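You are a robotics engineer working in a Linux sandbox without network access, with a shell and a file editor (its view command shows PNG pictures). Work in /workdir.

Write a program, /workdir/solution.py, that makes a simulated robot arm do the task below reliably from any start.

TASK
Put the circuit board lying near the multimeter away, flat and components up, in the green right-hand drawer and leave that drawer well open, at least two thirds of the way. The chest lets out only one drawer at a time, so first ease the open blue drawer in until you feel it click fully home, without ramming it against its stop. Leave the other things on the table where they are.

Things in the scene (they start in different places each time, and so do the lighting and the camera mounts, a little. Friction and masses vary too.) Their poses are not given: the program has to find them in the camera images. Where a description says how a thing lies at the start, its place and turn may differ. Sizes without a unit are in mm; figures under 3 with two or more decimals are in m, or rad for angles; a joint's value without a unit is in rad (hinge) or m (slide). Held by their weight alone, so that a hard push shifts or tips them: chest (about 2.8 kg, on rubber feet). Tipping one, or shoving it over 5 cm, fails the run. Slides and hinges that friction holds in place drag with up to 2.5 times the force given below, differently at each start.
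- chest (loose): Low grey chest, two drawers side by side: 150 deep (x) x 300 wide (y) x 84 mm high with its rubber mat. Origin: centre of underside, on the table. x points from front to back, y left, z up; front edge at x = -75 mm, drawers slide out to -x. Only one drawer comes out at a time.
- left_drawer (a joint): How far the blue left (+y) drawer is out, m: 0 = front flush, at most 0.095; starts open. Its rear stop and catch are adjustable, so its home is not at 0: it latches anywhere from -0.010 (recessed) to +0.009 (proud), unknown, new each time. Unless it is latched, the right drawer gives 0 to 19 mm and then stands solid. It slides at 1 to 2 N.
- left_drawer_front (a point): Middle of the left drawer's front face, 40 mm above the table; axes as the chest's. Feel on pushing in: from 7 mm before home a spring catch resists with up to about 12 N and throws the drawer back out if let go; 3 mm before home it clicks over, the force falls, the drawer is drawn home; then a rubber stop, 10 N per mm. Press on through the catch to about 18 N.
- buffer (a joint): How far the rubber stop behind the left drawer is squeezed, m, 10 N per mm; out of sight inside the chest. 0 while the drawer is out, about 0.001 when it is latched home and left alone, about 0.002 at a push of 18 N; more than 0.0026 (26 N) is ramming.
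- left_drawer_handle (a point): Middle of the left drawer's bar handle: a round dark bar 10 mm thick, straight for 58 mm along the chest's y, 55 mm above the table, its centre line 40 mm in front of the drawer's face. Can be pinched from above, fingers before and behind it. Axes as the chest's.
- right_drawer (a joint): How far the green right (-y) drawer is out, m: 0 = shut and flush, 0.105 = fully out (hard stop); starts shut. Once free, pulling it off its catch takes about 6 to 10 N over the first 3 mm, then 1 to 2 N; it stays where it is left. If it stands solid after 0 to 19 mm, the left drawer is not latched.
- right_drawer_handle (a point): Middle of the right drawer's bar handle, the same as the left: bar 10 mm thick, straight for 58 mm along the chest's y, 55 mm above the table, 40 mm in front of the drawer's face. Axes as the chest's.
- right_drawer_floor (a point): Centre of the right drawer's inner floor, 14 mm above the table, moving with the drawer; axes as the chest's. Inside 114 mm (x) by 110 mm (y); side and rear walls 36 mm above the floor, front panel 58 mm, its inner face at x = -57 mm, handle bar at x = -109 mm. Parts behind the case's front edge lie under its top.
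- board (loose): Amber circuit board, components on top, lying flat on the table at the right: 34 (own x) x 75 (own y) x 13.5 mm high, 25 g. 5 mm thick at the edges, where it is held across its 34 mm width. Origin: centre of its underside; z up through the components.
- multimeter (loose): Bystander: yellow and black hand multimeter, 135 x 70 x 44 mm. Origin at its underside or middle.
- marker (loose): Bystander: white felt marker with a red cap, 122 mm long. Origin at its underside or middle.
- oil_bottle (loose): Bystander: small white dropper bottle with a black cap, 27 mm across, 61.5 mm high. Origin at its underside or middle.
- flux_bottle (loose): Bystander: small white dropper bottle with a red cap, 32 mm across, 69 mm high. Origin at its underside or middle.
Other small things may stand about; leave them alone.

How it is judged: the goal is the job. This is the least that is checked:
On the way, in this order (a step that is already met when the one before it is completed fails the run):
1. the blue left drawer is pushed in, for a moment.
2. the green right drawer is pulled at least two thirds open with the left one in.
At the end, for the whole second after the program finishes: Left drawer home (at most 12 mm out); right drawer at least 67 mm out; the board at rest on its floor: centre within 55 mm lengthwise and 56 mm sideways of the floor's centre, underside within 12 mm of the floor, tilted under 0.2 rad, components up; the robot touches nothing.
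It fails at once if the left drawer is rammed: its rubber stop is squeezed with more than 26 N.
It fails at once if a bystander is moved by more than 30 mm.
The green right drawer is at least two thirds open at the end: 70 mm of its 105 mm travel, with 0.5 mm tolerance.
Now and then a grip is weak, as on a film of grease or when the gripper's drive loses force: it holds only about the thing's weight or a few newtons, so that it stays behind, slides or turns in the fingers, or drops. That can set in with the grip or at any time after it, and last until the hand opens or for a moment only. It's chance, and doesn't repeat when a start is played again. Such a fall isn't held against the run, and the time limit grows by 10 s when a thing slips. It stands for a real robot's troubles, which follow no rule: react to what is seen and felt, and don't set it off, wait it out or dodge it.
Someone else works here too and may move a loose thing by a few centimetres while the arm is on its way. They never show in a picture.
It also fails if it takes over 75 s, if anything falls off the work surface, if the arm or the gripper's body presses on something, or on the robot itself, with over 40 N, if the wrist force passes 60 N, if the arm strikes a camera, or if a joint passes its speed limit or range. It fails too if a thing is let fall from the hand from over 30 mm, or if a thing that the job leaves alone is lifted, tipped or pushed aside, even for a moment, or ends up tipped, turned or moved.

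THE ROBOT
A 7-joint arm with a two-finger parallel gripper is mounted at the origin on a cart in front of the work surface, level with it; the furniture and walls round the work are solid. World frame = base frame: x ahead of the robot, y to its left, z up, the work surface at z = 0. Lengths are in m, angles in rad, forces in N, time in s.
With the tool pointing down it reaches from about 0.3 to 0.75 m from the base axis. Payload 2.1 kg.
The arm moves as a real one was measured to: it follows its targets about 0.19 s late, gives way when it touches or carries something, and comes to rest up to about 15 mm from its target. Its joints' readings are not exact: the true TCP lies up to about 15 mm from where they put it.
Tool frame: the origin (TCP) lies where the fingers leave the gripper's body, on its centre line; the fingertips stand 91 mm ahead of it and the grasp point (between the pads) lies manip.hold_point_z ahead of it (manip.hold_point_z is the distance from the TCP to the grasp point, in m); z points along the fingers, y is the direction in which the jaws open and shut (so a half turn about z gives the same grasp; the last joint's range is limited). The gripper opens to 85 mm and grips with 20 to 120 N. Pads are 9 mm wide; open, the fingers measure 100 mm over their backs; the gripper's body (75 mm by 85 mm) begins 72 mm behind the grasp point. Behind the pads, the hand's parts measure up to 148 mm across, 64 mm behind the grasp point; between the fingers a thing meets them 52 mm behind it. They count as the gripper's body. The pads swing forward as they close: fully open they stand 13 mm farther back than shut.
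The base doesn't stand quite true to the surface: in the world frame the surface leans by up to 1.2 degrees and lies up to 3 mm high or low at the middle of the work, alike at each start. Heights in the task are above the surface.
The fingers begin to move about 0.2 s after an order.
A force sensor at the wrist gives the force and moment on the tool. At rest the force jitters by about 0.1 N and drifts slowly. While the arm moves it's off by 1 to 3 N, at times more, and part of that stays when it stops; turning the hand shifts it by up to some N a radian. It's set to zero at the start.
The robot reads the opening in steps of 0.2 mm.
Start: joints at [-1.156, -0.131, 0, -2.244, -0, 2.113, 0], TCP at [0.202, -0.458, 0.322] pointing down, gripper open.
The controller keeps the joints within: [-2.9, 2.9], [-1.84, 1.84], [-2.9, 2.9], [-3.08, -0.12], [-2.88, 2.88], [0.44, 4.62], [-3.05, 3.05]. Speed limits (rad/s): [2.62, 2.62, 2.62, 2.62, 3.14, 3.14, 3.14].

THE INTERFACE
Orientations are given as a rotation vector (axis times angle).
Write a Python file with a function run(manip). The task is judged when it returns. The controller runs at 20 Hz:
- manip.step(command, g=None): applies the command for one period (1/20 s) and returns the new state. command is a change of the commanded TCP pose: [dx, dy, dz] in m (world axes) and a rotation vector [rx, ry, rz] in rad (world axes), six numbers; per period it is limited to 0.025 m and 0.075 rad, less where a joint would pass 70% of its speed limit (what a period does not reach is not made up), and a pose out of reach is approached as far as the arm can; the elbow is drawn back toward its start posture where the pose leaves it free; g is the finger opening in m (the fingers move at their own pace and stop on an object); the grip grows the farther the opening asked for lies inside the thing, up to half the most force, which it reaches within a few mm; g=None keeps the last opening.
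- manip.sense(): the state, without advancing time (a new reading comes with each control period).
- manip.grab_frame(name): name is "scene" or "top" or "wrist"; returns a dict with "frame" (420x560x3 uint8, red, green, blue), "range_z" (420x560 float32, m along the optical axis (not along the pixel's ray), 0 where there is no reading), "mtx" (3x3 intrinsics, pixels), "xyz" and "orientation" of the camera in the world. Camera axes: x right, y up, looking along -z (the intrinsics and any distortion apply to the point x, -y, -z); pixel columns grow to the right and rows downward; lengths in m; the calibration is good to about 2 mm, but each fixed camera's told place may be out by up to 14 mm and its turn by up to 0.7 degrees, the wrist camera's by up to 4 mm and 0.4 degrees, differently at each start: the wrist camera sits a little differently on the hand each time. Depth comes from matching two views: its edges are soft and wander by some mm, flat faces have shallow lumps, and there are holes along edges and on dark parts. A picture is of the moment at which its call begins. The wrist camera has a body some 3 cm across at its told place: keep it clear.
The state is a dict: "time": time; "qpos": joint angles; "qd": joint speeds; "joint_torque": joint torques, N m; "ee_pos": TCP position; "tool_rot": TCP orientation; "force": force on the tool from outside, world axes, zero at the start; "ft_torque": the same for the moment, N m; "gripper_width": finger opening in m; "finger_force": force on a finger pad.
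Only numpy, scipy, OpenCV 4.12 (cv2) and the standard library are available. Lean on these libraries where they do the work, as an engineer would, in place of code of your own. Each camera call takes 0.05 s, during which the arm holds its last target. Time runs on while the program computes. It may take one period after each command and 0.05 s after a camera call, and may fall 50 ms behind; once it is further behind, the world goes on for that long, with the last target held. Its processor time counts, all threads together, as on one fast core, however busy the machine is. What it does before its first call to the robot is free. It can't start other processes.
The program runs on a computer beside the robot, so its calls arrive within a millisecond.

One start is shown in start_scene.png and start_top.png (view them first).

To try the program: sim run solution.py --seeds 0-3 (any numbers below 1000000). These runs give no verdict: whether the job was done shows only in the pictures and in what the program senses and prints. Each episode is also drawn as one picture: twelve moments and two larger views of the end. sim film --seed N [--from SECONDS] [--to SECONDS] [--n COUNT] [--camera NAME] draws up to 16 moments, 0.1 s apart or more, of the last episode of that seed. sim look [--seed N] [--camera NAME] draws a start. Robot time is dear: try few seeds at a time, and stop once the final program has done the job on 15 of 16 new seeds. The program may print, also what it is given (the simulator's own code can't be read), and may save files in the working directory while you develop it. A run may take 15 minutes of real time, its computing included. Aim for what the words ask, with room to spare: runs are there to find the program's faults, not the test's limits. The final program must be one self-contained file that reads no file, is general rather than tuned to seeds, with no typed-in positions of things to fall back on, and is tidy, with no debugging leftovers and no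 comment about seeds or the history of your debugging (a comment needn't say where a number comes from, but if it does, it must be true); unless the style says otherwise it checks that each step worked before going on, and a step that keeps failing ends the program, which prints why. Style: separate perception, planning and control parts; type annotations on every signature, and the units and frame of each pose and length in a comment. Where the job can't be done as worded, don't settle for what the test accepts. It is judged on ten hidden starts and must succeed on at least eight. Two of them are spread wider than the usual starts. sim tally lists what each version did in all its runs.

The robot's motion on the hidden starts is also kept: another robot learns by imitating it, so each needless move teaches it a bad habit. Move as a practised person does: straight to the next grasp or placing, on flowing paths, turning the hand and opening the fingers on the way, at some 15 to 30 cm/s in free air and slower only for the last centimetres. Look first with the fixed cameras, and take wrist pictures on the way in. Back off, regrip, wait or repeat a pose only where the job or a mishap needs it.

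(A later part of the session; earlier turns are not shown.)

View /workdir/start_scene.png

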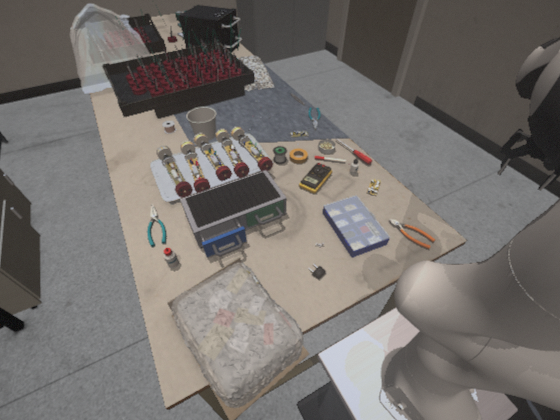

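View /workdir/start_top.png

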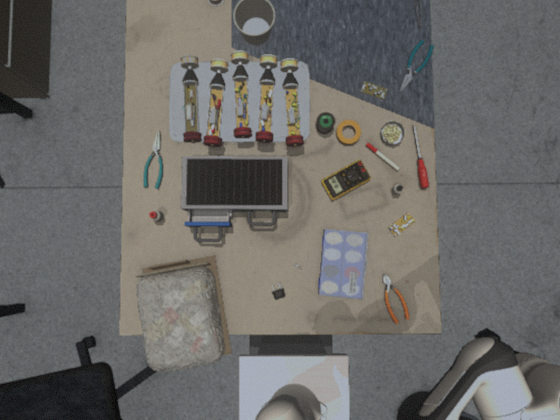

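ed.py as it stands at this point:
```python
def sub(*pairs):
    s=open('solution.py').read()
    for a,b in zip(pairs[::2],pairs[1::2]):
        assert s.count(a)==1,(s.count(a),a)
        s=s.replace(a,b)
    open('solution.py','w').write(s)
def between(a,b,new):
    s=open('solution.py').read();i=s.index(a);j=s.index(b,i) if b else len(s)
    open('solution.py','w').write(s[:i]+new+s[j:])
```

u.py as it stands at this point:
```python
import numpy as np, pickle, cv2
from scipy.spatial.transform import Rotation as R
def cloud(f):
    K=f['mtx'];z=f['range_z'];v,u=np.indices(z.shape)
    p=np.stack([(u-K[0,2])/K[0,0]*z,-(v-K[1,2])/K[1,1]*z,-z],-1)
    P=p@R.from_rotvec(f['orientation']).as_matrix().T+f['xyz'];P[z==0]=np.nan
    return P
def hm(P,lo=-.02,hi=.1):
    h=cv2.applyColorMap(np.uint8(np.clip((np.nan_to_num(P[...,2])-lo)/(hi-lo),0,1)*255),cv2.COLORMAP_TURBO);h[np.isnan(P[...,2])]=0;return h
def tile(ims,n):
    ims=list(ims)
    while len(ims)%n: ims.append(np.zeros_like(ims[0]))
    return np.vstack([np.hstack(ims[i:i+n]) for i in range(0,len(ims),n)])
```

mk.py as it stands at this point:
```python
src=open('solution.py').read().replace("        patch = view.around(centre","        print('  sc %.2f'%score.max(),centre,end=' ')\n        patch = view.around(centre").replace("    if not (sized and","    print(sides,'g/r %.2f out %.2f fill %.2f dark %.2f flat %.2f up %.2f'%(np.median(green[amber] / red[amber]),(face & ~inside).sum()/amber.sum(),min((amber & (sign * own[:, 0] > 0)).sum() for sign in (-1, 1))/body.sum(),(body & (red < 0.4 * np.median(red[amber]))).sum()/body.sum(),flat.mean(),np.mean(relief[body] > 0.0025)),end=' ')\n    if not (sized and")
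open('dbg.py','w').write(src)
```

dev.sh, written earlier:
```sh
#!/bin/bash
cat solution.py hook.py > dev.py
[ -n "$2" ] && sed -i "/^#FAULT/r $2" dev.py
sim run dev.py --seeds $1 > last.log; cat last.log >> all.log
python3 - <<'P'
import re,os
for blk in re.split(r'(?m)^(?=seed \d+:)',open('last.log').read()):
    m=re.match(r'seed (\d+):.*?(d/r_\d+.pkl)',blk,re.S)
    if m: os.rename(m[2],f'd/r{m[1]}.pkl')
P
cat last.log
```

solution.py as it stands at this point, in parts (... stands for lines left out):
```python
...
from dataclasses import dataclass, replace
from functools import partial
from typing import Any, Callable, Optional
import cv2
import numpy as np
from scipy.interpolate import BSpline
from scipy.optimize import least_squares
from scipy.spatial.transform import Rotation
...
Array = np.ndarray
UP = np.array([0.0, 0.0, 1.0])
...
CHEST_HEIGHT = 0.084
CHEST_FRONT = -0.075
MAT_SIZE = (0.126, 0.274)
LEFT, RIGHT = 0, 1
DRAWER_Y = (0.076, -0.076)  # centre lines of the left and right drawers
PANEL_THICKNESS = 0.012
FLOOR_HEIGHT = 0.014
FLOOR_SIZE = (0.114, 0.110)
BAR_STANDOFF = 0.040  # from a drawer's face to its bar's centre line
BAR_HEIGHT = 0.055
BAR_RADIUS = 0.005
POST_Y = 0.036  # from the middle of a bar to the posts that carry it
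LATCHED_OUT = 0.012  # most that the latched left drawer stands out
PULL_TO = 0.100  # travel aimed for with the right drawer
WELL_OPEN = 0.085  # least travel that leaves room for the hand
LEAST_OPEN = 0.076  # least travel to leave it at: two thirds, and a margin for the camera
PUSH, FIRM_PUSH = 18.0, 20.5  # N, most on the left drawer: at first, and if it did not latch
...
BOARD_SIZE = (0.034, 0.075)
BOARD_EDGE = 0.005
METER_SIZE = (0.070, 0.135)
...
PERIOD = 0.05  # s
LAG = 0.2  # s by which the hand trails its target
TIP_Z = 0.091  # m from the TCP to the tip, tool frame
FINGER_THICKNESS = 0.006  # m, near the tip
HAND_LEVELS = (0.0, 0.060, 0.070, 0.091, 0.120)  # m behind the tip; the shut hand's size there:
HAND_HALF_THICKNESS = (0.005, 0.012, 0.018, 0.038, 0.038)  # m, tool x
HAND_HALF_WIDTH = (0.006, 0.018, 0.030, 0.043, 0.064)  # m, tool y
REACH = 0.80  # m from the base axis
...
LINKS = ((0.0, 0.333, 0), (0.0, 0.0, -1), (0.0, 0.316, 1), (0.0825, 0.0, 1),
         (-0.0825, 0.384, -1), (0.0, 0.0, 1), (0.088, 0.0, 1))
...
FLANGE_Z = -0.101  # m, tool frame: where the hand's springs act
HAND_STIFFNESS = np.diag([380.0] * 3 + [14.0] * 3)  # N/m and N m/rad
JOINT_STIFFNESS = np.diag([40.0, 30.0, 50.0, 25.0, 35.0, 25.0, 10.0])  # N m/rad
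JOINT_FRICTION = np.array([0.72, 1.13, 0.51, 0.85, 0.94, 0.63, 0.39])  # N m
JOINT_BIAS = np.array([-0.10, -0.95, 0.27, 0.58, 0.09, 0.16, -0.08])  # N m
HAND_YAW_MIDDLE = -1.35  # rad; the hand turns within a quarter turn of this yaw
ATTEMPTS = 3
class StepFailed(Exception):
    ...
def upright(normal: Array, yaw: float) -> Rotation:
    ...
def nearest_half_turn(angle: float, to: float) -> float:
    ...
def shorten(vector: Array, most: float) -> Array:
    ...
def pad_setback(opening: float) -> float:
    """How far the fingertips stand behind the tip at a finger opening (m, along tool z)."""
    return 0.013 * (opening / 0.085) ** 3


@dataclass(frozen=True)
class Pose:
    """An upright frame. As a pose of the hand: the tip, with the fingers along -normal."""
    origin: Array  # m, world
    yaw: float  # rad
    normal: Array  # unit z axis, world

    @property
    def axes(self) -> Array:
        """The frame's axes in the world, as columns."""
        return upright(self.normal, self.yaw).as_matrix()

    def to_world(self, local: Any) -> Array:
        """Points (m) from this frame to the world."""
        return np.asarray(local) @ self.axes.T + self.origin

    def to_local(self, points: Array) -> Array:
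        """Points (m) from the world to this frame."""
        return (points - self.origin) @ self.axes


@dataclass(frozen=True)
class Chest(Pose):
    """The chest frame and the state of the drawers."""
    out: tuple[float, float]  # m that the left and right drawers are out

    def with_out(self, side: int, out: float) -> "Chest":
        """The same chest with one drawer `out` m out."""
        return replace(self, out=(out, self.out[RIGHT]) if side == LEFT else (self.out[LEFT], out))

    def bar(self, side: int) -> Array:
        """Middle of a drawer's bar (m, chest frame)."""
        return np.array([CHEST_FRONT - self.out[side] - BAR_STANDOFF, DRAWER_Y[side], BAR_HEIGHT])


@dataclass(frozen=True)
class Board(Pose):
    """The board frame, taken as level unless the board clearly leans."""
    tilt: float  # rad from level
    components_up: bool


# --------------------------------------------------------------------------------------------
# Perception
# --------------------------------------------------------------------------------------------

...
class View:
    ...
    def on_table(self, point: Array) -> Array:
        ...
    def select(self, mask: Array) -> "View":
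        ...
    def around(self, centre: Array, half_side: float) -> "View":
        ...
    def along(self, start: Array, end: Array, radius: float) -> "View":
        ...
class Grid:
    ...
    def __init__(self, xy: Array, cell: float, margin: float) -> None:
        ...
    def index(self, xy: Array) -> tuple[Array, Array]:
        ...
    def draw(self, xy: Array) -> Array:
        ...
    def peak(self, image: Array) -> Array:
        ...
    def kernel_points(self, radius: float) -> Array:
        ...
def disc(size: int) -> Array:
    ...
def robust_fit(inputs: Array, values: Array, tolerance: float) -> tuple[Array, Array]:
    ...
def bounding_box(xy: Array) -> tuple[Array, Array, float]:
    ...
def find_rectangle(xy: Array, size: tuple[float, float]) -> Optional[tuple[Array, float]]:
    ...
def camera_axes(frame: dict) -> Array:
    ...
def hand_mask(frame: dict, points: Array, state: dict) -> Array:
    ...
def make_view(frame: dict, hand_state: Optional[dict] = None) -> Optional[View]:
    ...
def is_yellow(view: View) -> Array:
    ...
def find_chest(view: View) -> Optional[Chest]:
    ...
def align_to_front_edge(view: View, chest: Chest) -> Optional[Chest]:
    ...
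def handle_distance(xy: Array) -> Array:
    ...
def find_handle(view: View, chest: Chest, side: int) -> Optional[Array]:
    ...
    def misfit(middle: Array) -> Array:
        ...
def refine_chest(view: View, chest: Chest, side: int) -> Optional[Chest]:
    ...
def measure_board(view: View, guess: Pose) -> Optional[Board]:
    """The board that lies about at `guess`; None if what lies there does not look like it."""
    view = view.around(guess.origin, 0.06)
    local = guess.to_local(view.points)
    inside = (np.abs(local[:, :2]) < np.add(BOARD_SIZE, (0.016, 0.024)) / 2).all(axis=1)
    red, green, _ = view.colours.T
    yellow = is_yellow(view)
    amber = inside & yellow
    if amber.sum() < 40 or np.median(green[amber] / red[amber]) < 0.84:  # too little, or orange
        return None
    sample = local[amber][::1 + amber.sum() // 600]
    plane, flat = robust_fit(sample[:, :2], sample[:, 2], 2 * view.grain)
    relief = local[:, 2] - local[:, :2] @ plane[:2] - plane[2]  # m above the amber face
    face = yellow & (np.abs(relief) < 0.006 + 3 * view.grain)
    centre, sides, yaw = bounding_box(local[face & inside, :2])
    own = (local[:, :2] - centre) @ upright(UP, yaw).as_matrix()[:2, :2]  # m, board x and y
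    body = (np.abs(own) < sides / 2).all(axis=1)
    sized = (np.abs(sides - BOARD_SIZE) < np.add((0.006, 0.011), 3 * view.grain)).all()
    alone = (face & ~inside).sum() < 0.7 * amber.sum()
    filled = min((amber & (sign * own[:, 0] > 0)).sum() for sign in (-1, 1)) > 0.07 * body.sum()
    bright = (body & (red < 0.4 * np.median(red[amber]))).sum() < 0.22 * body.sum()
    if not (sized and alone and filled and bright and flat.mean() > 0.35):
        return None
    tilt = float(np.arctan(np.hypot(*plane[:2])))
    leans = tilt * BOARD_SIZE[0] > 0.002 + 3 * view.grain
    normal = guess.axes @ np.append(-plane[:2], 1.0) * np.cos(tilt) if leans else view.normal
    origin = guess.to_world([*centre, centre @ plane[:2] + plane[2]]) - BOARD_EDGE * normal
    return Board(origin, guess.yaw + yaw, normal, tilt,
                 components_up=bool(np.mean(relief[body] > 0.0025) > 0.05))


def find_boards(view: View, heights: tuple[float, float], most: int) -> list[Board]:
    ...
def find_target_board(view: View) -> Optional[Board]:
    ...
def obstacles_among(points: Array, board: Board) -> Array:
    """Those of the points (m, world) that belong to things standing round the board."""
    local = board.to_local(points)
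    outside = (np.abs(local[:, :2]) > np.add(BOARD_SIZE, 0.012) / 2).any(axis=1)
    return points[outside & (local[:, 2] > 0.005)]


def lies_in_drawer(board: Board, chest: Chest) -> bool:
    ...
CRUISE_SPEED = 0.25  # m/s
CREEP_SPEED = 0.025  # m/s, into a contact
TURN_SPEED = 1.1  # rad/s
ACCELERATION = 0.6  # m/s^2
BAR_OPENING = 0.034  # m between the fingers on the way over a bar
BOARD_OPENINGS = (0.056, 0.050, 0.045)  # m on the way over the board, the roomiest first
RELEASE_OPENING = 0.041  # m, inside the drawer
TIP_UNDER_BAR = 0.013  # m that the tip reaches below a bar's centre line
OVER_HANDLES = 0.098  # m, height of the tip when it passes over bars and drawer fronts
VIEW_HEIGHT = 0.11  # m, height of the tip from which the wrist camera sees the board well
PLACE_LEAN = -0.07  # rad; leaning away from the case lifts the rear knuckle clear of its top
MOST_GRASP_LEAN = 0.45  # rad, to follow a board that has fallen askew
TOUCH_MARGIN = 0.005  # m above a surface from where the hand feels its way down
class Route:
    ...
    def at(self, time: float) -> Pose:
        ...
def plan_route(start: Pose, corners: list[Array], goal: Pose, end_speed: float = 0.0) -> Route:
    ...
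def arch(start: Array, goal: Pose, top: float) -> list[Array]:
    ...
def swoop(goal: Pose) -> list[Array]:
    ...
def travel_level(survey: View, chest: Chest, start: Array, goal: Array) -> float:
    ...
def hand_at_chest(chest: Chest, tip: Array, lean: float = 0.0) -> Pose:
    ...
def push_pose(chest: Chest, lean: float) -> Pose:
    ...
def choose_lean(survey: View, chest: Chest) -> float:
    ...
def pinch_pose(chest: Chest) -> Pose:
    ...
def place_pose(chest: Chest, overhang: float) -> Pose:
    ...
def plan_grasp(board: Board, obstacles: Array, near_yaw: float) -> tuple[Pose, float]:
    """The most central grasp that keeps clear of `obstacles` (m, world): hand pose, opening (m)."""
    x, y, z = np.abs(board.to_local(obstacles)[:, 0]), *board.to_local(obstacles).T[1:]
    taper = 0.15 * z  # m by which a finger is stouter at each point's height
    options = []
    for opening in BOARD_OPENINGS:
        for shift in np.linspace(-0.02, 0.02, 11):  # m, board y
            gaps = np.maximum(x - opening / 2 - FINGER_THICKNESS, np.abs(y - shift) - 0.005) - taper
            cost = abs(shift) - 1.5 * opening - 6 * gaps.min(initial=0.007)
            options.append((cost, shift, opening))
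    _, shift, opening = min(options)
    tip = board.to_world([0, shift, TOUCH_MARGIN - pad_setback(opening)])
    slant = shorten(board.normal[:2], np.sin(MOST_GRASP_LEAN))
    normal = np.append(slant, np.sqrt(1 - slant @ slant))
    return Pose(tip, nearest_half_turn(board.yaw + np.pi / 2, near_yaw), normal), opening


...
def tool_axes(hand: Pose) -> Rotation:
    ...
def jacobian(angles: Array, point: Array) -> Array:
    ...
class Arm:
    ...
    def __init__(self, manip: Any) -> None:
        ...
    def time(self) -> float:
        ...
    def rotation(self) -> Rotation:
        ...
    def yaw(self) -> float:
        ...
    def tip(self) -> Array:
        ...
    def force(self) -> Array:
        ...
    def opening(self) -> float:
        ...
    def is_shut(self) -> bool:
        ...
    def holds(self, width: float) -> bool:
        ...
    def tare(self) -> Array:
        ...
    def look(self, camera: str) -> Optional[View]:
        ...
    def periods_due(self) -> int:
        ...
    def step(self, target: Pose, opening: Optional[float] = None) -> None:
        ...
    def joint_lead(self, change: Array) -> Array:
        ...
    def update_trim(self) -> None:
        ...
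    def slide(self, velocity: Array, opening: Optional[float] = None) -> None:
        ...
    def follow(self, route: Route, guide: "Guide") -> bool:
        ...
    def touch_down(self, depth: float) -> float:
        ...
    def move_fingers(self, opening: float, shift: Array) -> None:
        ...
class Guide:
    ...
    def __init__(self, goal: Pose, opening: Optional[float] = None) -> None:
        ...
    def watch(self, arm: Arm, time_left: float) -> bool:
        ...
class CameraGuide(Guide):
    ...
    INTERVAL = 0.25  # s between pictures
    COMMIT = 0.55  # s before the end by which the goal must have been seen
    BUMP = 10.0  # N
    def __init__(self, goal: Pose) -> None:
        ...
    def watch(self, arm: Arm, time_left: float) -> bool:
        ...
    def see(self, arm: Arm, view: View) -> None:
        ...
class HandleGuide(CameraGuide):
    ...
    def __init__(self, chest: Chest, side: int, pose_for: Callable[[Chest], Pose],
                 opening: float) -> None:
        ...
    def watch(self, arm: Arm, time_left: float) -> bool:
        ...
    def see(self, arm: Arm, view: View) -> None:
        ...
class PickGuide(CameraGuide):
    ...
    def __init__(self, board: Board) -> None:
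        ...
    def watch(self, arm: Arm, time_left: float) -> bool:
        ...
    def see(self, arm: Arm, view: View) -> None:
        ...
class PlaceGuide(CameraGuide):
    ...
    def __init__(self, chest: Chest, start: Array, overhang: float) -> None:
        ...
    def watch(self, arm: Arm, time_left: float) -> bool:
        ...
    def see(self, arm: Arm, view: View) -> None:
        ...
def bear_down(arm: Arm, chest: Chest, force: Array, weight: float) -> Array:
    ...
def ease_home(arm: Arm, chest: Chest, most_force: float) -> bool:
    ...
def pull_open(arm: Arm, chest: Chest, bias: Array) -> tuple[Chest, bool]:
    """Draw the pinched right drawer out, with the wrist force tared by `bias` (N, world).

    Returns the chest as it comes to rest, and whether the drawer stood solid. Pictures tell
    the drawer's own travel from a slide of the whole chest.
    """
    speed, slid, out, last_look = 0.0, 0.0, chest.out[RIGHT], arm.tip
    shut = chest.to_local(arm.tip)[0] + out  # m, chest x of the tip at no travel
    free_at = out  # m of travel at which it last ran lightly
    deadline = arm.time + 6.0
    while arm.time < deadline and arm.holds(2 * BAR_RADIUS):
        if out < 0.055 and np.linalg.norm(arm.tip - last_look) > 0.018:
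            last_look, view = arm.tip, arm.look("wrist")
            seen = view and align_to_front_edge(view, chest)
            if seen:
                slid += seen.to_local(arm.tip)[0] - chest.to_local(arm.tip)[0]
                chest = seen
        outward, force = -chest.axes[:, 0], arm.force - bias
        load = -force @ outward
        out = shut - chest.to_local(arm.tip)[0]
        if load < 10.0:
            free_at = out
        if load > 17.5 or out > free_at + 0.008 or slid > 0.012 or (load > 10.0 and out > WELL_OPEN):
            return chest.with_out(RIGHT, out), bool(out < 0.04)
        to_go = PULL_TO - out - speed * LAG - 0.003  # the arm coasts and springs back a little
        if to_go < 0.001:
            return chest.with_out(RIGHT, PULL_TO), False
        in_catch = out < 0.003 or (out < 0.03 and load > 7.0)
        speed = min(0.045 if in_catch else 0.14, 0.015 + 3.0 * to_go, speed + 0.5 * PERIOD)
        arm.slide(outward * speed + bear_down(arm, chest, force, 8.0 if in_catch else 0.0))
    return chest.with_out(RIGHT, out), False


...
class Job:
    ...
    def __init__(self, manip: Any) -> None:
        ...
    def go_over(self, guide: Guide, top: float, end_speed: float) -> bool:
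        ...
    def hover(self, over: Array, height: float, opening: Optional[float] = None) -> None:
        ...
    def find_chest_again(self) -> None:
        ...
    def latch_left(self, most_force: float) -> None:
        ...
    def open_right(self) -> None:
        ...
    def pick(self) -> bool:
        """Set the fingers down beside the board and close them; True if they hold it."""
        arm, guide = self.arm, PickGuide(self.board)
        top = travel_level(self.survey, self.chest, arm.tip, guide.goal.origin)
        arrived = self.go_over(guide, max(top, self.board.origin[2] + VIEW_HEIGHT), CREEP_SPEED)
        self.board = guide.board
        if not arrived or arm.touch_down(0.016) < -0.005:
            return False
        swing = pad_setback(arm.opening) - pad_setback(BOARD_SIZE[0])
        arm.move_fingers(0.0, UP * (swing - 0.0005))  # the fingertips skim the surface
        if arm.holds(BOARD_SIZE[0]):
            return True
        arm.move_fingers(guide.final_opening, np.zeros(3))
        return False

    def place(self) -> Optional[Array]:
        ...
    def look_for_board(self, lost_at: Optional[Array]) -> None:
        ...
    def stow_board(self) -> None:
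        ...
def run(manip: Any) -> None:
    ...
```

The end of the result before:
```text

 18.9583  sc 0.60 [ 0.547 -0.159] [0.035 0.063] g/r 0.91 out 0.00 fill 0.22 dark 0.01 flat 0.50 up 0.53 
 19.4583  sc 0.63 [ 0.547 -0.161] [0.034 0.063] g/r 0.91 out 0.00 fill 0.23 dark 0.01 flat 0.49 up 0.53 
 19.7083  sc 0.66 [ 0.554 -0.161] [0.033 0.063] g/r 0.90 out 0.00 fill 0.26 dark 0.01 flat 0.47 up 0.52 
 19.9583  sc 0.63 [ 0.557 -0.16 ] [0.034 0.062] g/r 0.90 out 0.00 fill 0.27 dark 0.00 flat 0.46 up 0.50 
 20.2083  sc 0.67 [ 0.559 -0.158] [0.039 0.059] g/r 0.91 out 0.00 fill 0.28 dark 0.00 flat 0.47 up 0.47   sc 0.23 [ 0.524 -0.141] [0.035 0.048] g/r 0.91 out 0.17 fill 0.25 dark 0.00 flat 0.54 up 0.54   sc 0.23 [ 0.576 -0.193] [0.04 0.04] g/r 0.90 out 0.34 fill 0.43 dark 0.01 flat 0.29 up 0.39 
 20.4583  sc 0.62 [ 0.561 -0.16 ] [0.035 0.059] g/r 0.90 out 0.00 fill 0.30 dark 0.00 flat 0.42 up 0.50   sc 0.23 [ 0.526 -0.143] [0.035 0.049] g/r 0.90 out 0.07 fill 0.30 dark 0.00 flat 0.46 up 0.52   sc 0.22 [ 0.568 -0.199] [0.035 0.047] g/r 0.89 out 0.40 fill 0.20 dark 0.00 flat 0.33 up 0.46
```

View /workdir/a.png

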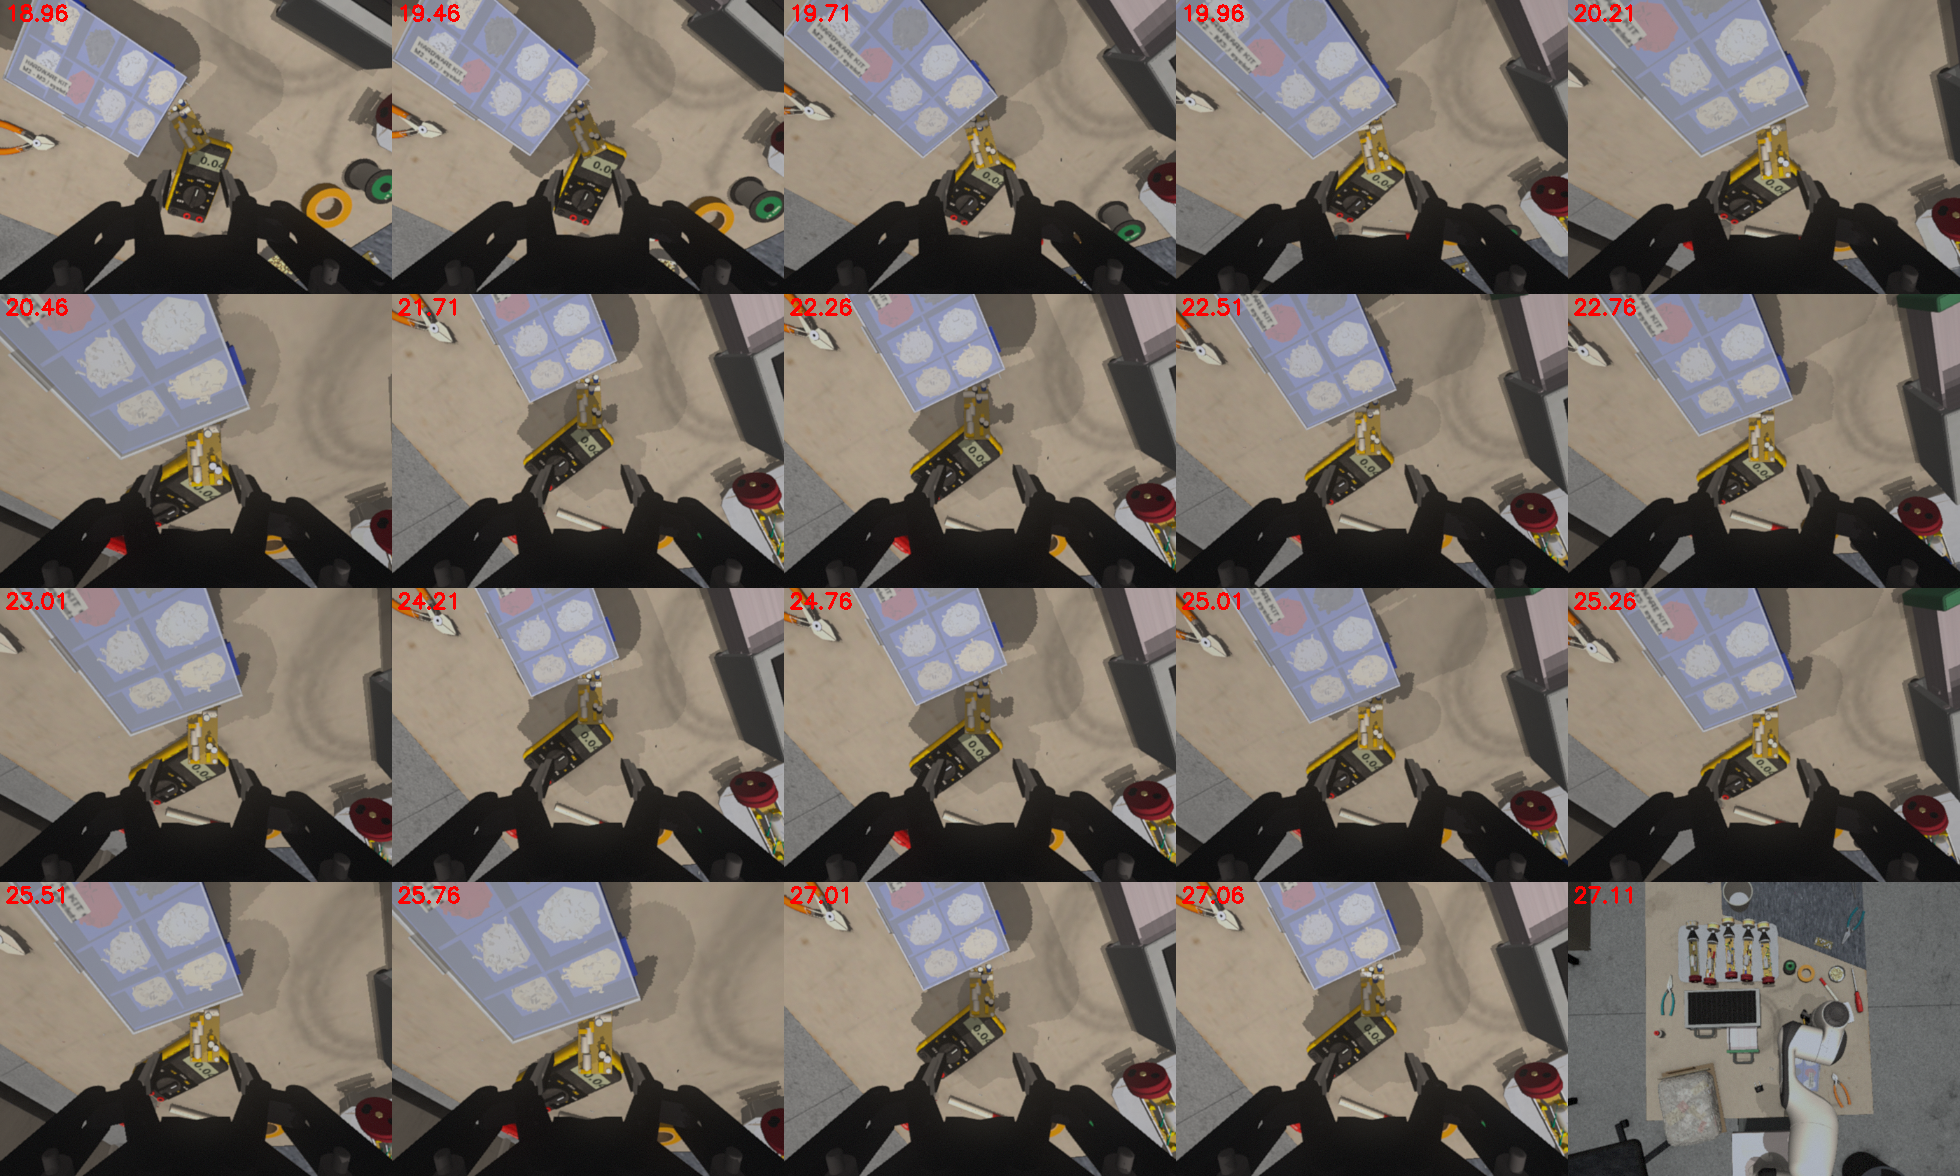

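```bash
cd /workdir; python3 - <<'E'
from ed import *
sub('''    own = (local[:, :2] - centre) @ upright(UP, yaw).as_matrix()[:2, :2]  # m, board x and y
''','''    turn = upright(UP, yaw).as_matrix()[:2, :2]
    own = (local[:, :2] - centre) @ turn  # m, across and along the board, as seen from above
''','''    sized = (np.abs(sides - BOARD_SIZE)''','''    true_sides = sides * np.hypot(1.0, plane[:2] @ turn)
    sized = (np.abs(true_sides - BOARD_SIZE)''','flat.mean() > 0.35','flat.mean() > 0.28','free_at + 0.008','free_at + 0.006',
'''    components_up: bool
''','''    components_up: bool

    @property
    def leans(self) -> bool:
        """Whether it is propped up on something, with no surface right under its middle."""
        return bool(self.normal[2] < np.cos(0.15))
''','(local[:, 2] > 0.005)]','(local[:, 2] > (-0.004 if board.leans else 0.005))]',
'if not arrived or arm.touch_down(0.016) < -0.005:','if not arrived or arm.touch_down(0.008 if self.board.leans else 0.016) < -0.005:')
E
cat > t3.py <<'E'
from u import *
import mk,dbg as S,glob,io,re,contextlib
from dataclasses import replace
np.set_printoptions(precision=3,suppress=True,linewidth=200)
rng=np.random.default_rng(0);bad=n_=0;st=[]
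for fn in sorted(glob.glob('d/r[0-9]*.pkl')):
    log,pics=pickle.load(open(fn,'rb'));c0=S.find_chest(S.make_view(pics[0][2]))
    V=[S.make_view(f,s) for n,s,f,t in pics[1:5]];c=c0
    for v in V: c=S.refine_chest(v,c,0) or c
    for k in range(5):
        a=rng.uniform(0,7);d=replace(c0,origin=c0.origin+.04*np.array([np.cos(a),np.sin(a),0]),yaw=c0.yaw+rng.uniform(-.15,.15))
        for v in V[:3]: d=S.refine_chest(v,d,0) or d
        e=np.linalg.norm(d.to_world(d.bar(0))-c.to_world(c.bar(0)));n_+=1
        if e>.006 or abs(d.out[0]-c.out[0])>.004: bad+=1;print(fn,e,d.out,c.out)
    for n,s,f,t in pics:
        if n=='wrist' and ('Pick' in t or t=='end'):
            o=io.StringIO();v=S.make_view(f,s).around(s['ee_pos'],.14)
            with contextlib.redirect_stdout(o): b=S.find_boards(v,(-.026,.026 if t!='end' else .11),1)
            if b: st.append([float(x) for x in re.findall(r'\d\.\d+',o.getvalue())[-8:]])
print(bad,n_);print('w l g/r out fill dark flat up',len(st));print(np.percentile(st,[0,3,50,97,100],axis=0))
E
python3 t3.py; ./dev.sh 4 f_drop.py | grep -v 'refine\|find_chest' | tail -32
```

```text
0 60
w l g/r out fill dark flat up 75
[[0.033 0.062 0.87  0.    0.11  0.    0.47  0.41 ]
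 [0.033 0.072 0.88  0.    0.14  0.    0.592 0.46 ]
 [0.034 0.076 0.9   0.    0.25  0.02  0.65  0.5  ]
 [0.037 0.079 0.92  0.    0.28  0.048 0.7   0.52 ]
 [0.042 0.079 0.92  0.01  0.28  0.05  0.72  0.57 ]]
    9.10-9.50 move_fingers None w 0.0063 ff 56.2
    9.50-11.10 pull_open [[0.6605 0.1735 0.0047] yaw -0.012 out 0.0000 0.1000 n [-0.0006  0.0109] False] w 0.0062 ff 58.6
    11.10-11.45 move_fingers None w 0.027 ff 0
    13.70-13.70    find_boards []
    13.95-13.95    find_boards [[ 0.5462 -0.3605  0.0068] yaw 1.549 tilt 0.03 up True]
    14.20-14.20    find_boards [[ 0.5513 -0.3597  0.0059] yaw 1.582 tilt 0.02 up True]
    14.45-14.45    find_boards [[ 0.5504 -0.3588  0.0056] yaw 1.586 tilt 0.01 up True]
    14.70-14.70    find_boards [[ 0.5522 -0.3582  0.0056] yaw 1.582 tilt 0.01 up True]
    11.45-15.00 follow:PickGuide True w 0.0559 ff 0
    15.00-15.45 touch_down 0.003315 w 0.0559 ff 2.3
    15.45-15.90 move_fingers None w 0.0299 ff 60.4
    15.90-17.90 follow:PlaceGuide False w 0.0002 ff 0
    17.90-19.15 follow:Guide True w 0.0409 ff 0
    19.20-19.20    find_boards [[ 0.5631 -0.1452  0.0055] yaw 1.451 tilt 0.03 up True]
    19.20-19.20    lies_in_drawer False
    20.00-20.00    find_boards [[ 0.5589 -0.1405  0.0053] yaw 1.457 tilt 0.03 up True]
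    20.25-20.25    find_boards [[ 0.5592 -0.1406  0.0052] yaw 1.456 tilt 0.03 up True]
    20.50-20.50    find_boards [[ 0.5601 -0.1403  0.0051] yaw 1.460 tilt 0.00 up True]
    20.75-20.75    find_boards [[ 0.5614 -0.1391  0.0051] yaw 1.455 tilt 0.02 up True]
    21.00-21.00    find_boards [[ 0.5659 -0.1391  0.0048] yaw 1.458 tilt 0.01 up True]
    19.20-21.30 follow:PickGuide True w 0.0559 ff 0
    21.30-21.75 touch_down 0.00326 w 0.0559 ff 3.4
    21.75-22.20 move_fingers None w 0.0299 ff 59.7
    22.20-25.40 follow:PlaceGuide True w 0.0291 ff 59.8
    25.40-25.65 touch_down -0.0001768 w 0.0291 ff 60.2
    25.65-25.90 move_fingers None w 0.0351 ff 0
    25.90-27.00 follow:Guide True w 0.0409 ff 0
    27.05-27.05    find_boards [[0.5409 0.0982 0.0198] yaw 3.139 tilt 0.01 up True]
    27.05-27.05    lies_in_drawer True
    d/r_47793304.pkl
seed 4 drawn, picture: /workdir/pics/film_49_4.png
1 run
```

```bash
cd /workdir; python3 - <<'E'
from ed import *
sub('''    x, y, z = np.abs(board.to_local(obstacles)[:, 0]), *board.to_local(obstacles).T[1:]
    taper = 0.15 * z  # m by which a finger is stouter at each point's height
''','''    x, y, z = board.to_local(obstacles).T
    beside = np.abs(x) - np.interp(z, HAND_LEVELS, HAND_HALF_WIDTH)  # m from the shut hand
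    half_thickness = np.interp(z, HAND_LEVELS, HAND_HALF_THICKNESS)
''','np.maximum(x - opening / 2 - FINGER_THICKNESS, np.abs(y - shift) - 0.005) - taper','np.maximum(beside - opening / 2, np.abs(y - shift) - half_thickness)')
E
./dev.sh 13-16 f_drop.py | grep 'seed\|peaks\|Done\|Stopp\|False\|touch\|Error\|line '; grep -B2 'lies_in_drawer False' last.log | grep find_b
```

```bash
cd /workdir; awk 'length>105{print FILENAME": "FNR": "length}' solution.py; sed -n '1,75p;/^# Planning/,/^class Guide/p' solution.py
```

```text
seed 13: ran (28.2 s)
  peaks (forces smoothed over 0.04 s; joint_speed as a share of its limit): {'wrist_N': 26.15, 'joint_speed': 0.51}; upsets: ['board was moved 32 mm at 12.9 s']
    Stopped: the board could not be brought into the drawer.
    9.60-11.25 pull_open [[0.6856 0.156  0.0111] yaw -0.078 out 0.0000 0.1000 n [-0.0058  0.0069] False] w 0.0057 ff 60.4
    14.75-15.35 touch_down 0.00867 w 0.0559 ff 3.6
    15.80-17.55 follow:PlaceGuide False w 0.0002 ff 0
    18.95-18.95    lies_in_drawer False
    18.95-20.20 follow:PickGuide False w 0.0561 ff 4.9
    21.60-21.60    lies_in_drawer False
    21.60-22.80 follow:PickGuide False w 0.0561 ff 22.2
    24.20-24.20    lies_in_drawer False
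    24.20-25.40 follow:PickGuide False w 0.0561 ff 33.9
    26.80-26.80    lies_in_drawer False
seed 14: ran (20.67 s, 0.12 s of it while the program computed)
  peaks (forces smoothed over 0.04 s; joint_speed as a share of its limit): {'wrist_N': 12.78, 'joint_speed': 0.28}
    Stopped: the board has fallen on its components and cannot be turned over.
    9.62-11.17 pull_open [[0.6484 0.1193 0.0085] yaw -0.134 out 0.0000 0.1000 n [0.0013 0.0082] False] w 0.0058 ff 59.7
    14.47-15.02 touch_down 0.00718 w 0.0559 ff 3.7
    15.47-17.92 follow:PlaceGuide False w 0.0002 ff 0
    19.22-19.22    find_boards [[0.5261 0.0597 0.0282] yaw 0.465 tilt 0.01 up False]
seed 15: ran (20.35 s)
  peaks (forces smoothed over 0.04 s; joint_speed as a share of its limit): {'wrist_N': 13.36, 'joint_speed': 0.31}
    Stopped: the board has fallen on its components and cannot be turned over.
    9.40-10.95 pull_open [[0.6748 0.151  0.0095] yaw -0.128 out 0.0000 0.1000 n [0.0011 0.0156] False] w 0.0057 ff 60.4
    14.60-15.20 touch_down 0.008605 w 0.0559 ff 1.2
    15.65-17.55 follow:PlaceGuide False w 0.0002 ff 0
    18.95-18.95    find_boards [[ 0.5515 -0.1459  0.0147] yaw 2.641 tilt 0.00 up False]
seed 16: ran (20.55 s)
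  peaks (forces smoothed over 0.04 s; joint_speed as a share of its limit): {'wrist_N': 14.38, 'joint_speed': 0.33}; upsets: ['board was moved 20 mm at 12.8 s']
    Stopped: the board has fallen on its components and cannot be turned over.
    9.35-11.00 pull_open [[0.6537 0.1457 0.0099] yaw -0.055 out 0.0000 0.1000 n [-0.0039  0.0115] False] w 0.0057 ff 59.7
    14.90-15.50 touch_down 0.008283 w 0.0559 ff 2.5
    15.95-17.75 follow:PlaceGuide False w 0.0002 ff 0
    19.15-19.15    find_boards [[ 0.5376 -0.2063  0.0258] yaw 0.043 tilt 0.96 up False]
seed 13 drawn, picture: /workdir/pics/film_53_13.png
seed 14 drawn, picture: /workdir/pics/film_53_14.png
seed 15 drawn, picture: /workdir/pics/film_53_15.png
seed 16 drawn, picture: /workdir/pics/film_53_16.png
    18.95-18.95    find_boards [[ 0.524  -0.2141  0.0116] yaw 2.984 tilt 0.04 up True]
    21.60-21.60    find_boards [[ 0.5302 -0.2099  0.0102] yaw 2.945 tilt 0.03 up True]
    24.20-24.20    find_boards [[ 0.5301 -0.2102  0.0103] yaw 2.970 tilt 0.01 up True]
    26.80-26.80    find_boards [[ 0.5251 -0.215   0.0103] yaw 2.966 tilt 0.01 up True]
```

```text
solution.py: 734: 107
"""Latch the blue drawer, open the green one and lay the circuit board in it.

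Units are m, rad, N and s throughout. Frames:
  world  the robot's base frame: x ahead, y left, z up. Used unless another frame is named.
  chest  origin under the chest's centre, x from front to back, y left, z up from the table.
  board  origin at the centre of the underside, x across, y along, z up.
  tool   origin at the TCP, z along the fingers, y along the travel of the jaws.
A "height" is measured from the table. The "tip" is the point between the shut fingertips.
A "yaw" is the heading of an x axis about the world's z.
"""
from dataclasses import dataclass, replace
from functools import partial
from typing import Any, Callable, Optional

import cv2
import numpy as np
from scipy.interpolate import BSpline
from scipy.optimize import least_squares
from scipy.spatial.transform import Rotation

cv2.setNumThreads(1)
Array = np.ndarray
UP = np.array([0.0, 0.0, 1.0])

# Chest, m, chest frame.
CHEST_HEIGHT = 0.084
CHEST_FRONT = -0.075
MAT_SIZE = (0.126, 0.274)
LEFT, RIGHT = 0, 1
DRAWER_Y = (0.076, -0.076)  # centre lines of the left and right drawers
PANEL_THICKNESS = 0.012
FLOOR_HEIGHT = 0.014
FLOOR_SIZE = (0.114, 0.110)
BAR_STANDOFF = 0.040  # from a drawer's face to its bar's centre line
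BAR_HEIGHT = 0.055
BAR_RADIUS = 0.005
POST_Y = 0.036  # from the middle of a bar to the posts that carry it
LATCHED_OUT = 0.012  # most that the latched left drawer stands out
PULL_TO = 0.100  # travel aimed for with the right drawer
WELL_OPEN = 0.085  # least travel that leaves room for the hand
LEAST_OPEN = 0.076  # least travel to leave it at: two thirds, and a margin for the camera
PUSH, FIRM_PUSH = 18.0, 20.5  # N, most on the left drawer: at first, and if it did not latch

# Board and multimeter, m, own frames.
BOARD_SIZE = (0.034, 0.075)
BOARD_EDGE = 0.005
METER_SIZE = (0.070, 0.135)

# Robot.
PERIOD = 0.05  # s
LAG = 0.2  # s by which the hand trails its target
TIP_Z = 0.091  # m from the TCP to the tip, tool frame
FINGER_THICKNESS = 0.006  # m, near the tip
HAND_LEVELS = (0.0, 0.060, 0.070, 0.091, 0.120)  # m behind the tip; the shut hand's size there:
HAND_HALF_THICKNESS = (0.005, 0.012, 0.018, 0.038, 0.038)  # m, tool x
HAND_HALF_WIDTH = (0.006, 0.018, 0.030, 0.043, 0.064)  # m, tool y
REACH = 0.80  # m from the base axis
# Modified Denavit-Hartenberg rows: a (m), d (m), twist (quarter turns).
LINKS = ((0.0, 0.333, 0), (0.0, 0.0, -1), (0.0, 0.316, 1), (0.0825, 0.0, 1),
         (-0.0825, 0.384, -1), (0.0, 0.0, 1), (0.088, 0.0, 1))
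# The arm's give and drag, from a model that matches logged moves:
FLANGE_Z = -0.101  # m, tool frame: where the hand's springs act
HAND_STIFFNESS = np.diag([380.0] * 3 + [14.0] * 3)  # N/m and N m/rad
JOINT_STIFFNESS = np.diag([40.0, 30.0, 50.0, 25.0, 35.0, 25.0, 10.0])  # N m/rad
JOINT_FRICTION = np.array([0.72, 1.13, 0.51, 0.85, 0.94, 0.63, 0.39])  # N m
JOINT_BIAS = np.array([-0.10, -0.95, 0.27, 0.58, 0.09, 0.16, -0.08])  # N m
HAND_YAW_MIDDLE = -1.35  # rad; the hand turns within a quarter turn of this yaw

ATTEMPTS = 3


class StepFailed(Exception):
    """A step of the job could not be done; the message says why."""


# Planning
# --------------------------------------------------------------------------------------------

CRUISE_SPEED = 0.25  # m/s
CREEP_SPEED = 0.025  # m/s, into a contact
TURN_SPEED = 1.1  # rad/s
ACCELERATION = 0.6  # m/s^2
BAR_OPENING = 0.034  # m between the fingers on the way over a bar
BOARD_OPENINGS = (0.056, 0.050, 0.045)  # m on the way over the board, the roomiest first
RELEASE_OPENING = 0.041  # m, inside the drawer
TIP_UNDER_BAR = 0.013  # m that the tip reaches below a bar's centre line
OVER_HANDLES = 0.098  # m, height of the tip when it passes over bars and drawer fronts
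VIEW_HEIGHT = 0.11  # m, height of the tip from which the wrist camera sees the board well
PLACE_LEAN = -0.07  # rad; leaning away from the case lifts the rear knuckle clear of its top
MOST_GRASP_LEAN = 0.45  # rad, to follow a board that has fallen askew
TOUCH_MARGIN = 0.005  # m above a surface from where the hand feels its way down


@dataclass(frozen=True)
class Route:
    """A timed path of the tip."""
    times: Array  # N, s
    points: Array  # N x 3, m, world
    turned: Array  # N, share of the turn from start to goal that is made
    start: Pose
    goal: Pose

    def at(self, time: float) -> Pose:
        """The hand's pose `time` s along the route."""
        share = np.interp(time, self.times, self.turned)
        return Pose(np.array([np.interp(time, self.times, axis) for axis in self.points.T]),
                    self.start.yaw + share * (self.goal.yaw - self.start.yaw),
                    self.start.normal + share * (self.goal.normal - self.start.normal))


def plan_route(start: Pose, corners: list[Array], goal: Pose, end_speed: float = 0.0) -> Route:
    """A smooth route that rounds the `corners` (m, world) and ends at `end_speed` (m/s)."""
    polygon = np.array([start.origin, *corners, goal.origin])
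    degree = min(2, len(polygon) - 1)
    knots = np.pad(np.linspace(0, 1, len(polygon) - degree + 1), degree, mode="edge")
    points = BSpline(knots, polygon, degree)(np.linspace(0, 1, 200))
    legs = np.diff(points, axis=0)
    lengths = np.linalg.norm(legs, axis=1) + 1e-9
    along = np.append(0, np.cumsum(lengths))
    across = np.append(0, np.cumsum(np.linalg.norm(legs[:, :2], axis=1) + 1e-5))
    turned = 0.5 - 0.5 * np.cos(np.pi * across / across[-1])
    bend = np.linalg.norm(np.gradient(np.gradient(points, along, axis=0), along, axis=0), axis=1)
    turn_rate = np.abs(np.gradient(turned * (goal.yaw - start.yaw), along))  # rad/m
    limit = np.minimum.reduce([np.sqrt(ACCELERATION / (bend + 1e-6)), TURN_SPEED / (turn_rate + 1e-6),
                               np.minimum(CRUISE_SPEED, 0.03 + 2.5 * (along[-1] - along))])
    limit[0], limit[-1] = 0.0, end_speed
    gain = 2 * ACCELERATION * along  # squared speed gained by accelerating from the start
    squared = np.minimum(gain + np.minimum.accumulate(limit ** 2 - gain),
                         np.minimum.accumulate((limit ** 2 + gain)[::-1])[::-1] - gain)
    speed = np.sqrt(np.maximum(squared, 1e-10))
    times = np.append(0, np.cumsum(2 * lengths / (speed[1:] + speed[:-1])))
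    return Route(times, points, turned, start, goal)


def arch(start: Array, goal: Pose, top: float) -> list[Array]:
    """Corners of a path up from `start`, across at z = `top` and down on `goal` (m, world)."""
    first = np.append(start[:2], max(top, start[2]))
    last = goal.origin + goal.normal * (top - goal.origin[2]) / goal.normal[2]
    inset = (last - first) * min(0.33, 0.12 / (np.linalg.norm(last - first) + 1e-6))
    rise = [start + 0.1 * (first - start), first] if top > start[2] + 0.01 else []
    return [*rise, first + inset, last - inset, last, goal.origin + 0.1 * (last - goal.origin)]


def swoop(goal: Pose) -> list[Array]:
    """Corners (m, world) of a path that glides down on `goal` with the wrist camera leading."""
    return [goal.to_world(corner) for corner in ([0.16, 0, 0.12], [0, 0, 0.085], [0, 0, 0.01])]


def travel_level(survey: View, chest: Chest, start: Array, goal: Array) -> float:
    """World z (m) at which the tip, board and all, clears what stands between two points."""
    tallest = survey.along(start, goal, 0.05).heights.max(initial=0.0)
    return float(chest.origin[2] + max(tallest + 0.03, OVER_HANDLES))


def hand_at_chest(chest: Chest, tip: Array, lean: float = 0.0) -> Pose:
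    """The hand at `tip` (m, chest frame), jaws along chest x, wrist `lean` rad toward the back."""
    return Pose(chest.to_world(tip), chest.yaw - np.pi / 2, chest.axes @ [np.sin(lean), 0, np.cos(lean)])


def push_pose(chest: Chest, lean: float) -> Pose:
    """The shut fingers a little in front of the left bar, leaning by `lean` rad."""
    standoff = BAR_RADIUS + FINGER_THICKNESS + 0.011 + 0.02 * lean
    return hand_at_chest(chest, chest.bar(LEFT) - [standoff, 0.008, TIP_UNDER_BAR], lean)


def choose_lean(survey: View, chest: Chest) -> float:
    """The least lean (rad) that keeps the pushing hand clear of tall things behind it."""
    nearby = survey.around(chest.to_world(chest.bar(LEFT)), 0.16)
    tall = nearby.points[nearby.heights > CHEST_HEIGHT + 0.012]
    for lean in np.linspace(0.0, 0.3, 7):
        x, y, z = push_pose(chest, lean).to_local(tall).T
        gaps = np.maximum(np.abs(x) - np.interp(z, HAND_LEVELS, HAND_HALF_THICKNESS),
                          np.abs(y) - np.interp(z, HAND_LEVELS, HAND_HALF_WIDTH))
        if gaps.min(initial=1.0) > 0.02:
            break
    return float(lean)


def pinch_pose(chest: Chest) -> Pose:
    """The fingers before and behind the right bar."""
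    return hand_at_chest(chest, chest.bar(RIGHT) - [0, 0, TIP_UNDER_BAR])


def place_pose(chest: Chest, overhang: float) -> Pose:
    """The hand just above the uncovered floor, the board's centre `overhang` m along tool x."""
    x = CHEST_FRONT - (chest.out[RIGHT] - PANEL_THICKNESS) / 2 - 0.002
    tip = np.array([x, DRAWER_Y[RIGHT] + overhang, FLOOR_HEIGHT + TOUCH_MARGIN])
    return hand_at_chest(chest, tip, PLACE_LEAN)


def plan_grasp(board: Board, obstacles: Array, near_yaw: float) -> tuple[Pose, float]:
    """The most central grasp that keeps clear of `obstacles` (m, world): hand pose, opening (m)."""
    x, y, z = board.to_local(obstacles).T
    beside = np.abs(x) - np.interp(z, HAND_LEVELS, HAND_HALF_WIDTH)  # m from the shut hand
    half_thickness = np.interp(z, HAND_LEVELS, HAND_HALF_THICKNESS)
    options = []
    for opening in BOARD_OPENINGS:
        for shift in np.linspace(-0.02, 0.02, 11):  # m, board y
            gaps = np.maximum(beside - opening / 2, np.abs(y - shift) - half_thickness)
            cost = abs(shift) - 1.5 * opening - 6 * gaps.min(initial=0.007)
            options.append((cost, shift, opening))
    _, shift, opening = min(options)
    tip = board.to_world([0, shift, TOUCH_MARGIN - pad_setback(opening)])
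    slant = shorten(board.normal[:2], np.sin(MOST_GRASP_LEAN))
    normal = np.append(slant, np.sqrt(1 - slant @ slant))
    return Pose(tip, nearest_half_turn(board.yaw + np.pi / 2, near_yaw), normal), opening


# --------------------------------------------------------------------------------------------
# Control
# --------------------------------------------------------------------------------------------

def tool_axes(hand: Pose) -> Rotation:
    """The tool's axes in the world for a pose of the hand."""
    return upright(hand.normal, hand.yaw) * Rotation.from_rotvec([np.pi, 0.0, 0.0])


def jacobian(angles: Array, point: Array) -> Array:
    """6 x 7: the hand's motion at `point` (m, world) and its turn, per rad of each joint."""
    twists = np.pi / 2 * np.array(LINKS)[:, 2]
    turns = Rotation.from_euler("XZ", np.column_stack([twists, angles])).as_matrix()
    frame, origin, axes, levers = np.eye(3), np.zeros(3), [], []
    for (a, d, _), turn in zip(LINKS, turns):
        origin = origin + a * frame[:, 0]
        frame = frame @ turn
        origin = origin + d * frame[:, 2]
        axes.append(frame[:, 2])
        levers.append(point - origin)
    return np.hstack([np.cross(axes, levers), axes]).T


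class Arm:
    """Steers the tip and leads each joint by as much as its friction holds it back."""

    def __init__(self, manip: Any) -> None:
        self.manip = manip
        self.state = manip.sense()
        self.sent_position = np.array(self.state["ee_pos"])  # m, world: the commanded TCP
        self.sent_rotation = self.rotation
        self.target = Pose(self.tip, self.yaw, UP)
        self.directions = np.zeros(7)  # -1 to 1: the way each joint was last driven
        self.trim = np.zeros(3)  # m, world: added to the target to take out what error remains
        self.trail = [np.append(self.time, self.target.origin)]  # recent targets: s and m, world
        self.forces = [self.force]

    @property
    def time(self) -> float:
        """Time of the last reading (s)."""
        return self.state["time"]

    @property
    def rotation(self) -> Rotation:
        """Measured tool axes in the world."""
        return Rotation.from_rotvec(self.state["tool_rot"])

    @property
    def yaw(self) -> float:
        """Measured yaw of the tool (rad), unwrapped about the middle of its range."""
        x, y, _ = self.rotation.apply([1.0, 0.0, 0.0])
        return HAND_YAW_MIDDLE + (np.arctan2(y, x) - HAND_YAW_MIDDLE + np.pi) % (2 * np.pi) - np.pi

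    @property
    def tip(self) -> Array:
        """Measured tip (m, world)."""
        return self.state["ee_pos"] + self.rotation.apply(UP * TIP_Z)

    @property
    def force(self) -> Array:
        """Wrist force with its bias (N, world)."""
        return np.array(self.state["force"])

    @property
    def opening(self) -> float:
        """Measured finger opening (m)."""
        return self.state["gripper_width"]

    @property
    def is_shut(self) -> bool:
        """Whether the fingers have met, with nothing between them."""
        return self.opening < 0.001 and self.state["finger_force"] < 10.0

    def holds(self, width: float) -> bool:
        """Whether the closed fingers stand on a thing `width` m thick; they flex by some mm."""
        return -0.008 < self.opening - width < 0.008

    def tare(self) -> Array:
        """The bias of the wrist force (N, world), provided the hand has just been in free air."""
        return np.median(self.forces, axis=0)

    def look(self, camera: str) -> Optional[View]:
        """Take a picture."""
        state = self.manip.sense() if camera == "wrist" else None
        return make_view(self.manip.grab_frame(camera), state)

    def periods_due(self) -> int:
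        """Periods of motion that the next step stands for: two after a picture, else one."""
        return 2 if self.manip.sense()["time"] > self.time + PERIOD / 2 else 1

    def step(self, target: Pose, opening: Optional[float] = None) -> None:
        """Move the target to a hand pose, order a finger opening (m) and run one period."""
        rotation = tool_axes(target)
        change = np.append(target.origin - self.target.origin,
                           (rotation * tool_axes(self.target).inv()).as_rotvec())
        lead = self.joint_lead(change)
        rotation = Rotation.from_rotvec(lead[3:]) * rotation
        position = target.origin + self.trim + lead[:3] - rotation.apply(UP * TIP_Z)
        move = shorten(position - self.sent_position, 0.0248)
        turn = shorten((rotation * self.sent_rotation.inv()).as_rotvec(), 0.074)
        self.sent_position = self.sent_position + move
        self.sent_rotation = Rotation.from_rotvec(turn) * self.sent_rotation
        self.state, self.target = self.manip.step(np.concatenate([move, turn]), opening), target
        self.trail = [*self.trail[-10:], np.append(self.time, target.origin)]
        self.forces = [*self.forces[-5:], self.force]

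    def joint_lead(self, change: Array) -> Array:
        """The command's lead on a target that has just moved by `change` (both m and rad, world)."""
        motion = jacobian(self.state["qpos"], self.tip)
        at_flange = jacobian(self.state["qpos"], self.state["ee_pos"] + self.rotation.apply(UP * FLANGE_Z))
        stiffness = JOINT_STIFFNESS + at_flange.T @ HAND_STIFFNESS @ at_flange
        swing = self.state["qd"] * PERIOD  # rad; of this, only the elbow's free swing is kept
        turns = swing + np.linalg.pinv(motion) @ (change - motion @ swing)  # rad
        self.directions += np.minimum(np.abs(turns) / 0.002, 0.6) * (np.sign(turns) - self.directions)
        return motion @ np.linalg.solve(stiffness, JOINT_BIAS + JOINT_FRICTION * self.directions)

    def update_trim(self) -> None:
        """Slowly integrate the sideways error against the target of LAG ago; in free air only."""
        times, *axes = np.transpose(self.trail)
        due = np.array([np.interp(self.time - LAG, times, axis) for axis in axes])
        speed = np.linalg.norm((self.target.origin - due)[:2]) / LAG
        error = (due - self.tip) * [1, 1, 0] / (1 + (speed / 0.05) ** 2)
        self.trim = shorten(self.trim * (1 - 8.0 * speed * PERIOD) + 1.5 * PERIOD * error, 0.006)

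    def slide(self, velocity: Array, opening: Optional[float] = None) -> None:
        """Move the target at `velocity` (m/s, world) for one period."""
        origin = self.target.origin + velocity * self.periods_due() * PERIOD
        self.step(replace(self.target, origin=origin), opening)

    def follow(self, route: Route, guide: "Guide") -> bool:
        """Run along a route, bending it to the guide's latest goal. False if the guide stops it."""
        shift, drift = np.zeros(4), np.zeros(4)  # the bend so far (m, world, and rad), its rate
        clock, pace, end = 0.0, 1.0, route.times[-1]
        deadline = self.time + end + 2.5
        while clock < end:
            if not guide.watch(self, end - clock):
                return False
            elapsed = self.periods_due() * PERIOD
            owed = np.append(guide.goal.origin - route.goal.origin,
                             guide.goal.yaw - route.goal.yaw) - shift
            wanted = np.append(shorten(6 * owed[:3], 0.15), shorten(6 * owed[3:], TURN_SPEED))
            drift += 0.7 * (wanted - drift)
            shift += drift * PERIOD
            # The hand enters the last centimetres only through a funnel about the goal.
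            astray = np.linalg.norm(owed[:2]) + 0.03 * abs(owed[3])
            distance = np.linalg.norm(route.at(clock).origin - route.goal.origin)
            held_back = (guide.precise and self.time < deadline and clock > end - 1.0
                         and astray > 0.005 + 0.06 * distance + 0.8 * max(distance - 0.05, 0.0))
            pace = float(np.clip(pace + (-0.35 if held_back else 0.25), 0.0, 1.0))
            clock += pace * elapsed
            pose = route.at(clock)
            normal = pose.normal + guide.goal.normal - route.goal.normal
            normal = self.target.normal + 0.4 * (normal - self.target.normal)
            self.step(Pose(pose.origin + shift[:3], pose.yaw + shift[3], normal), guide.opening)
            if clock > 0.65:  # by now the hand has left its last contact
                self.update_trim()
        return True

    def touch_down(self, depth: float) -> float:
        """Creep on until a surface is felt, by at most `depth` m; returns how far it got (m)."""
        bias, start = self.tare(), self.target
        while True:
            sunk = -start.to_local(self.tip)[2]
            # An early touch is pressed a little harder, which levels a board that hangs askew.
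            felt = (self.force - bias) @ start.normal > (2.0 if sunk > -0.004 else 8.0)
            if felt or sunk > depth or start.to_local(self.target.origin)[2] < -depth - 0.015:
                self.step(replace(start, origin=start.to_world([0.0, 0.0, -sunk])))
                return sunk
            self.slide(-CREEP_SPEED * start.normal)

    def move_fingers(self, opening: float, shift: Array) -> None:
        """Order an opening (m), move the hand by `shift` (m, world) and wait for the fingers."""
        for count in range(30):
            before = self.opening
            self.slide(shift * (count < 5) / (5 * PERIOD), opening)
            stopped = count > 5 and abs(self.opening - before) < 0.001
            if count >= 4 and (stopped or abs(self.opening - opening) < 0.008):
                return


class Guide:
```

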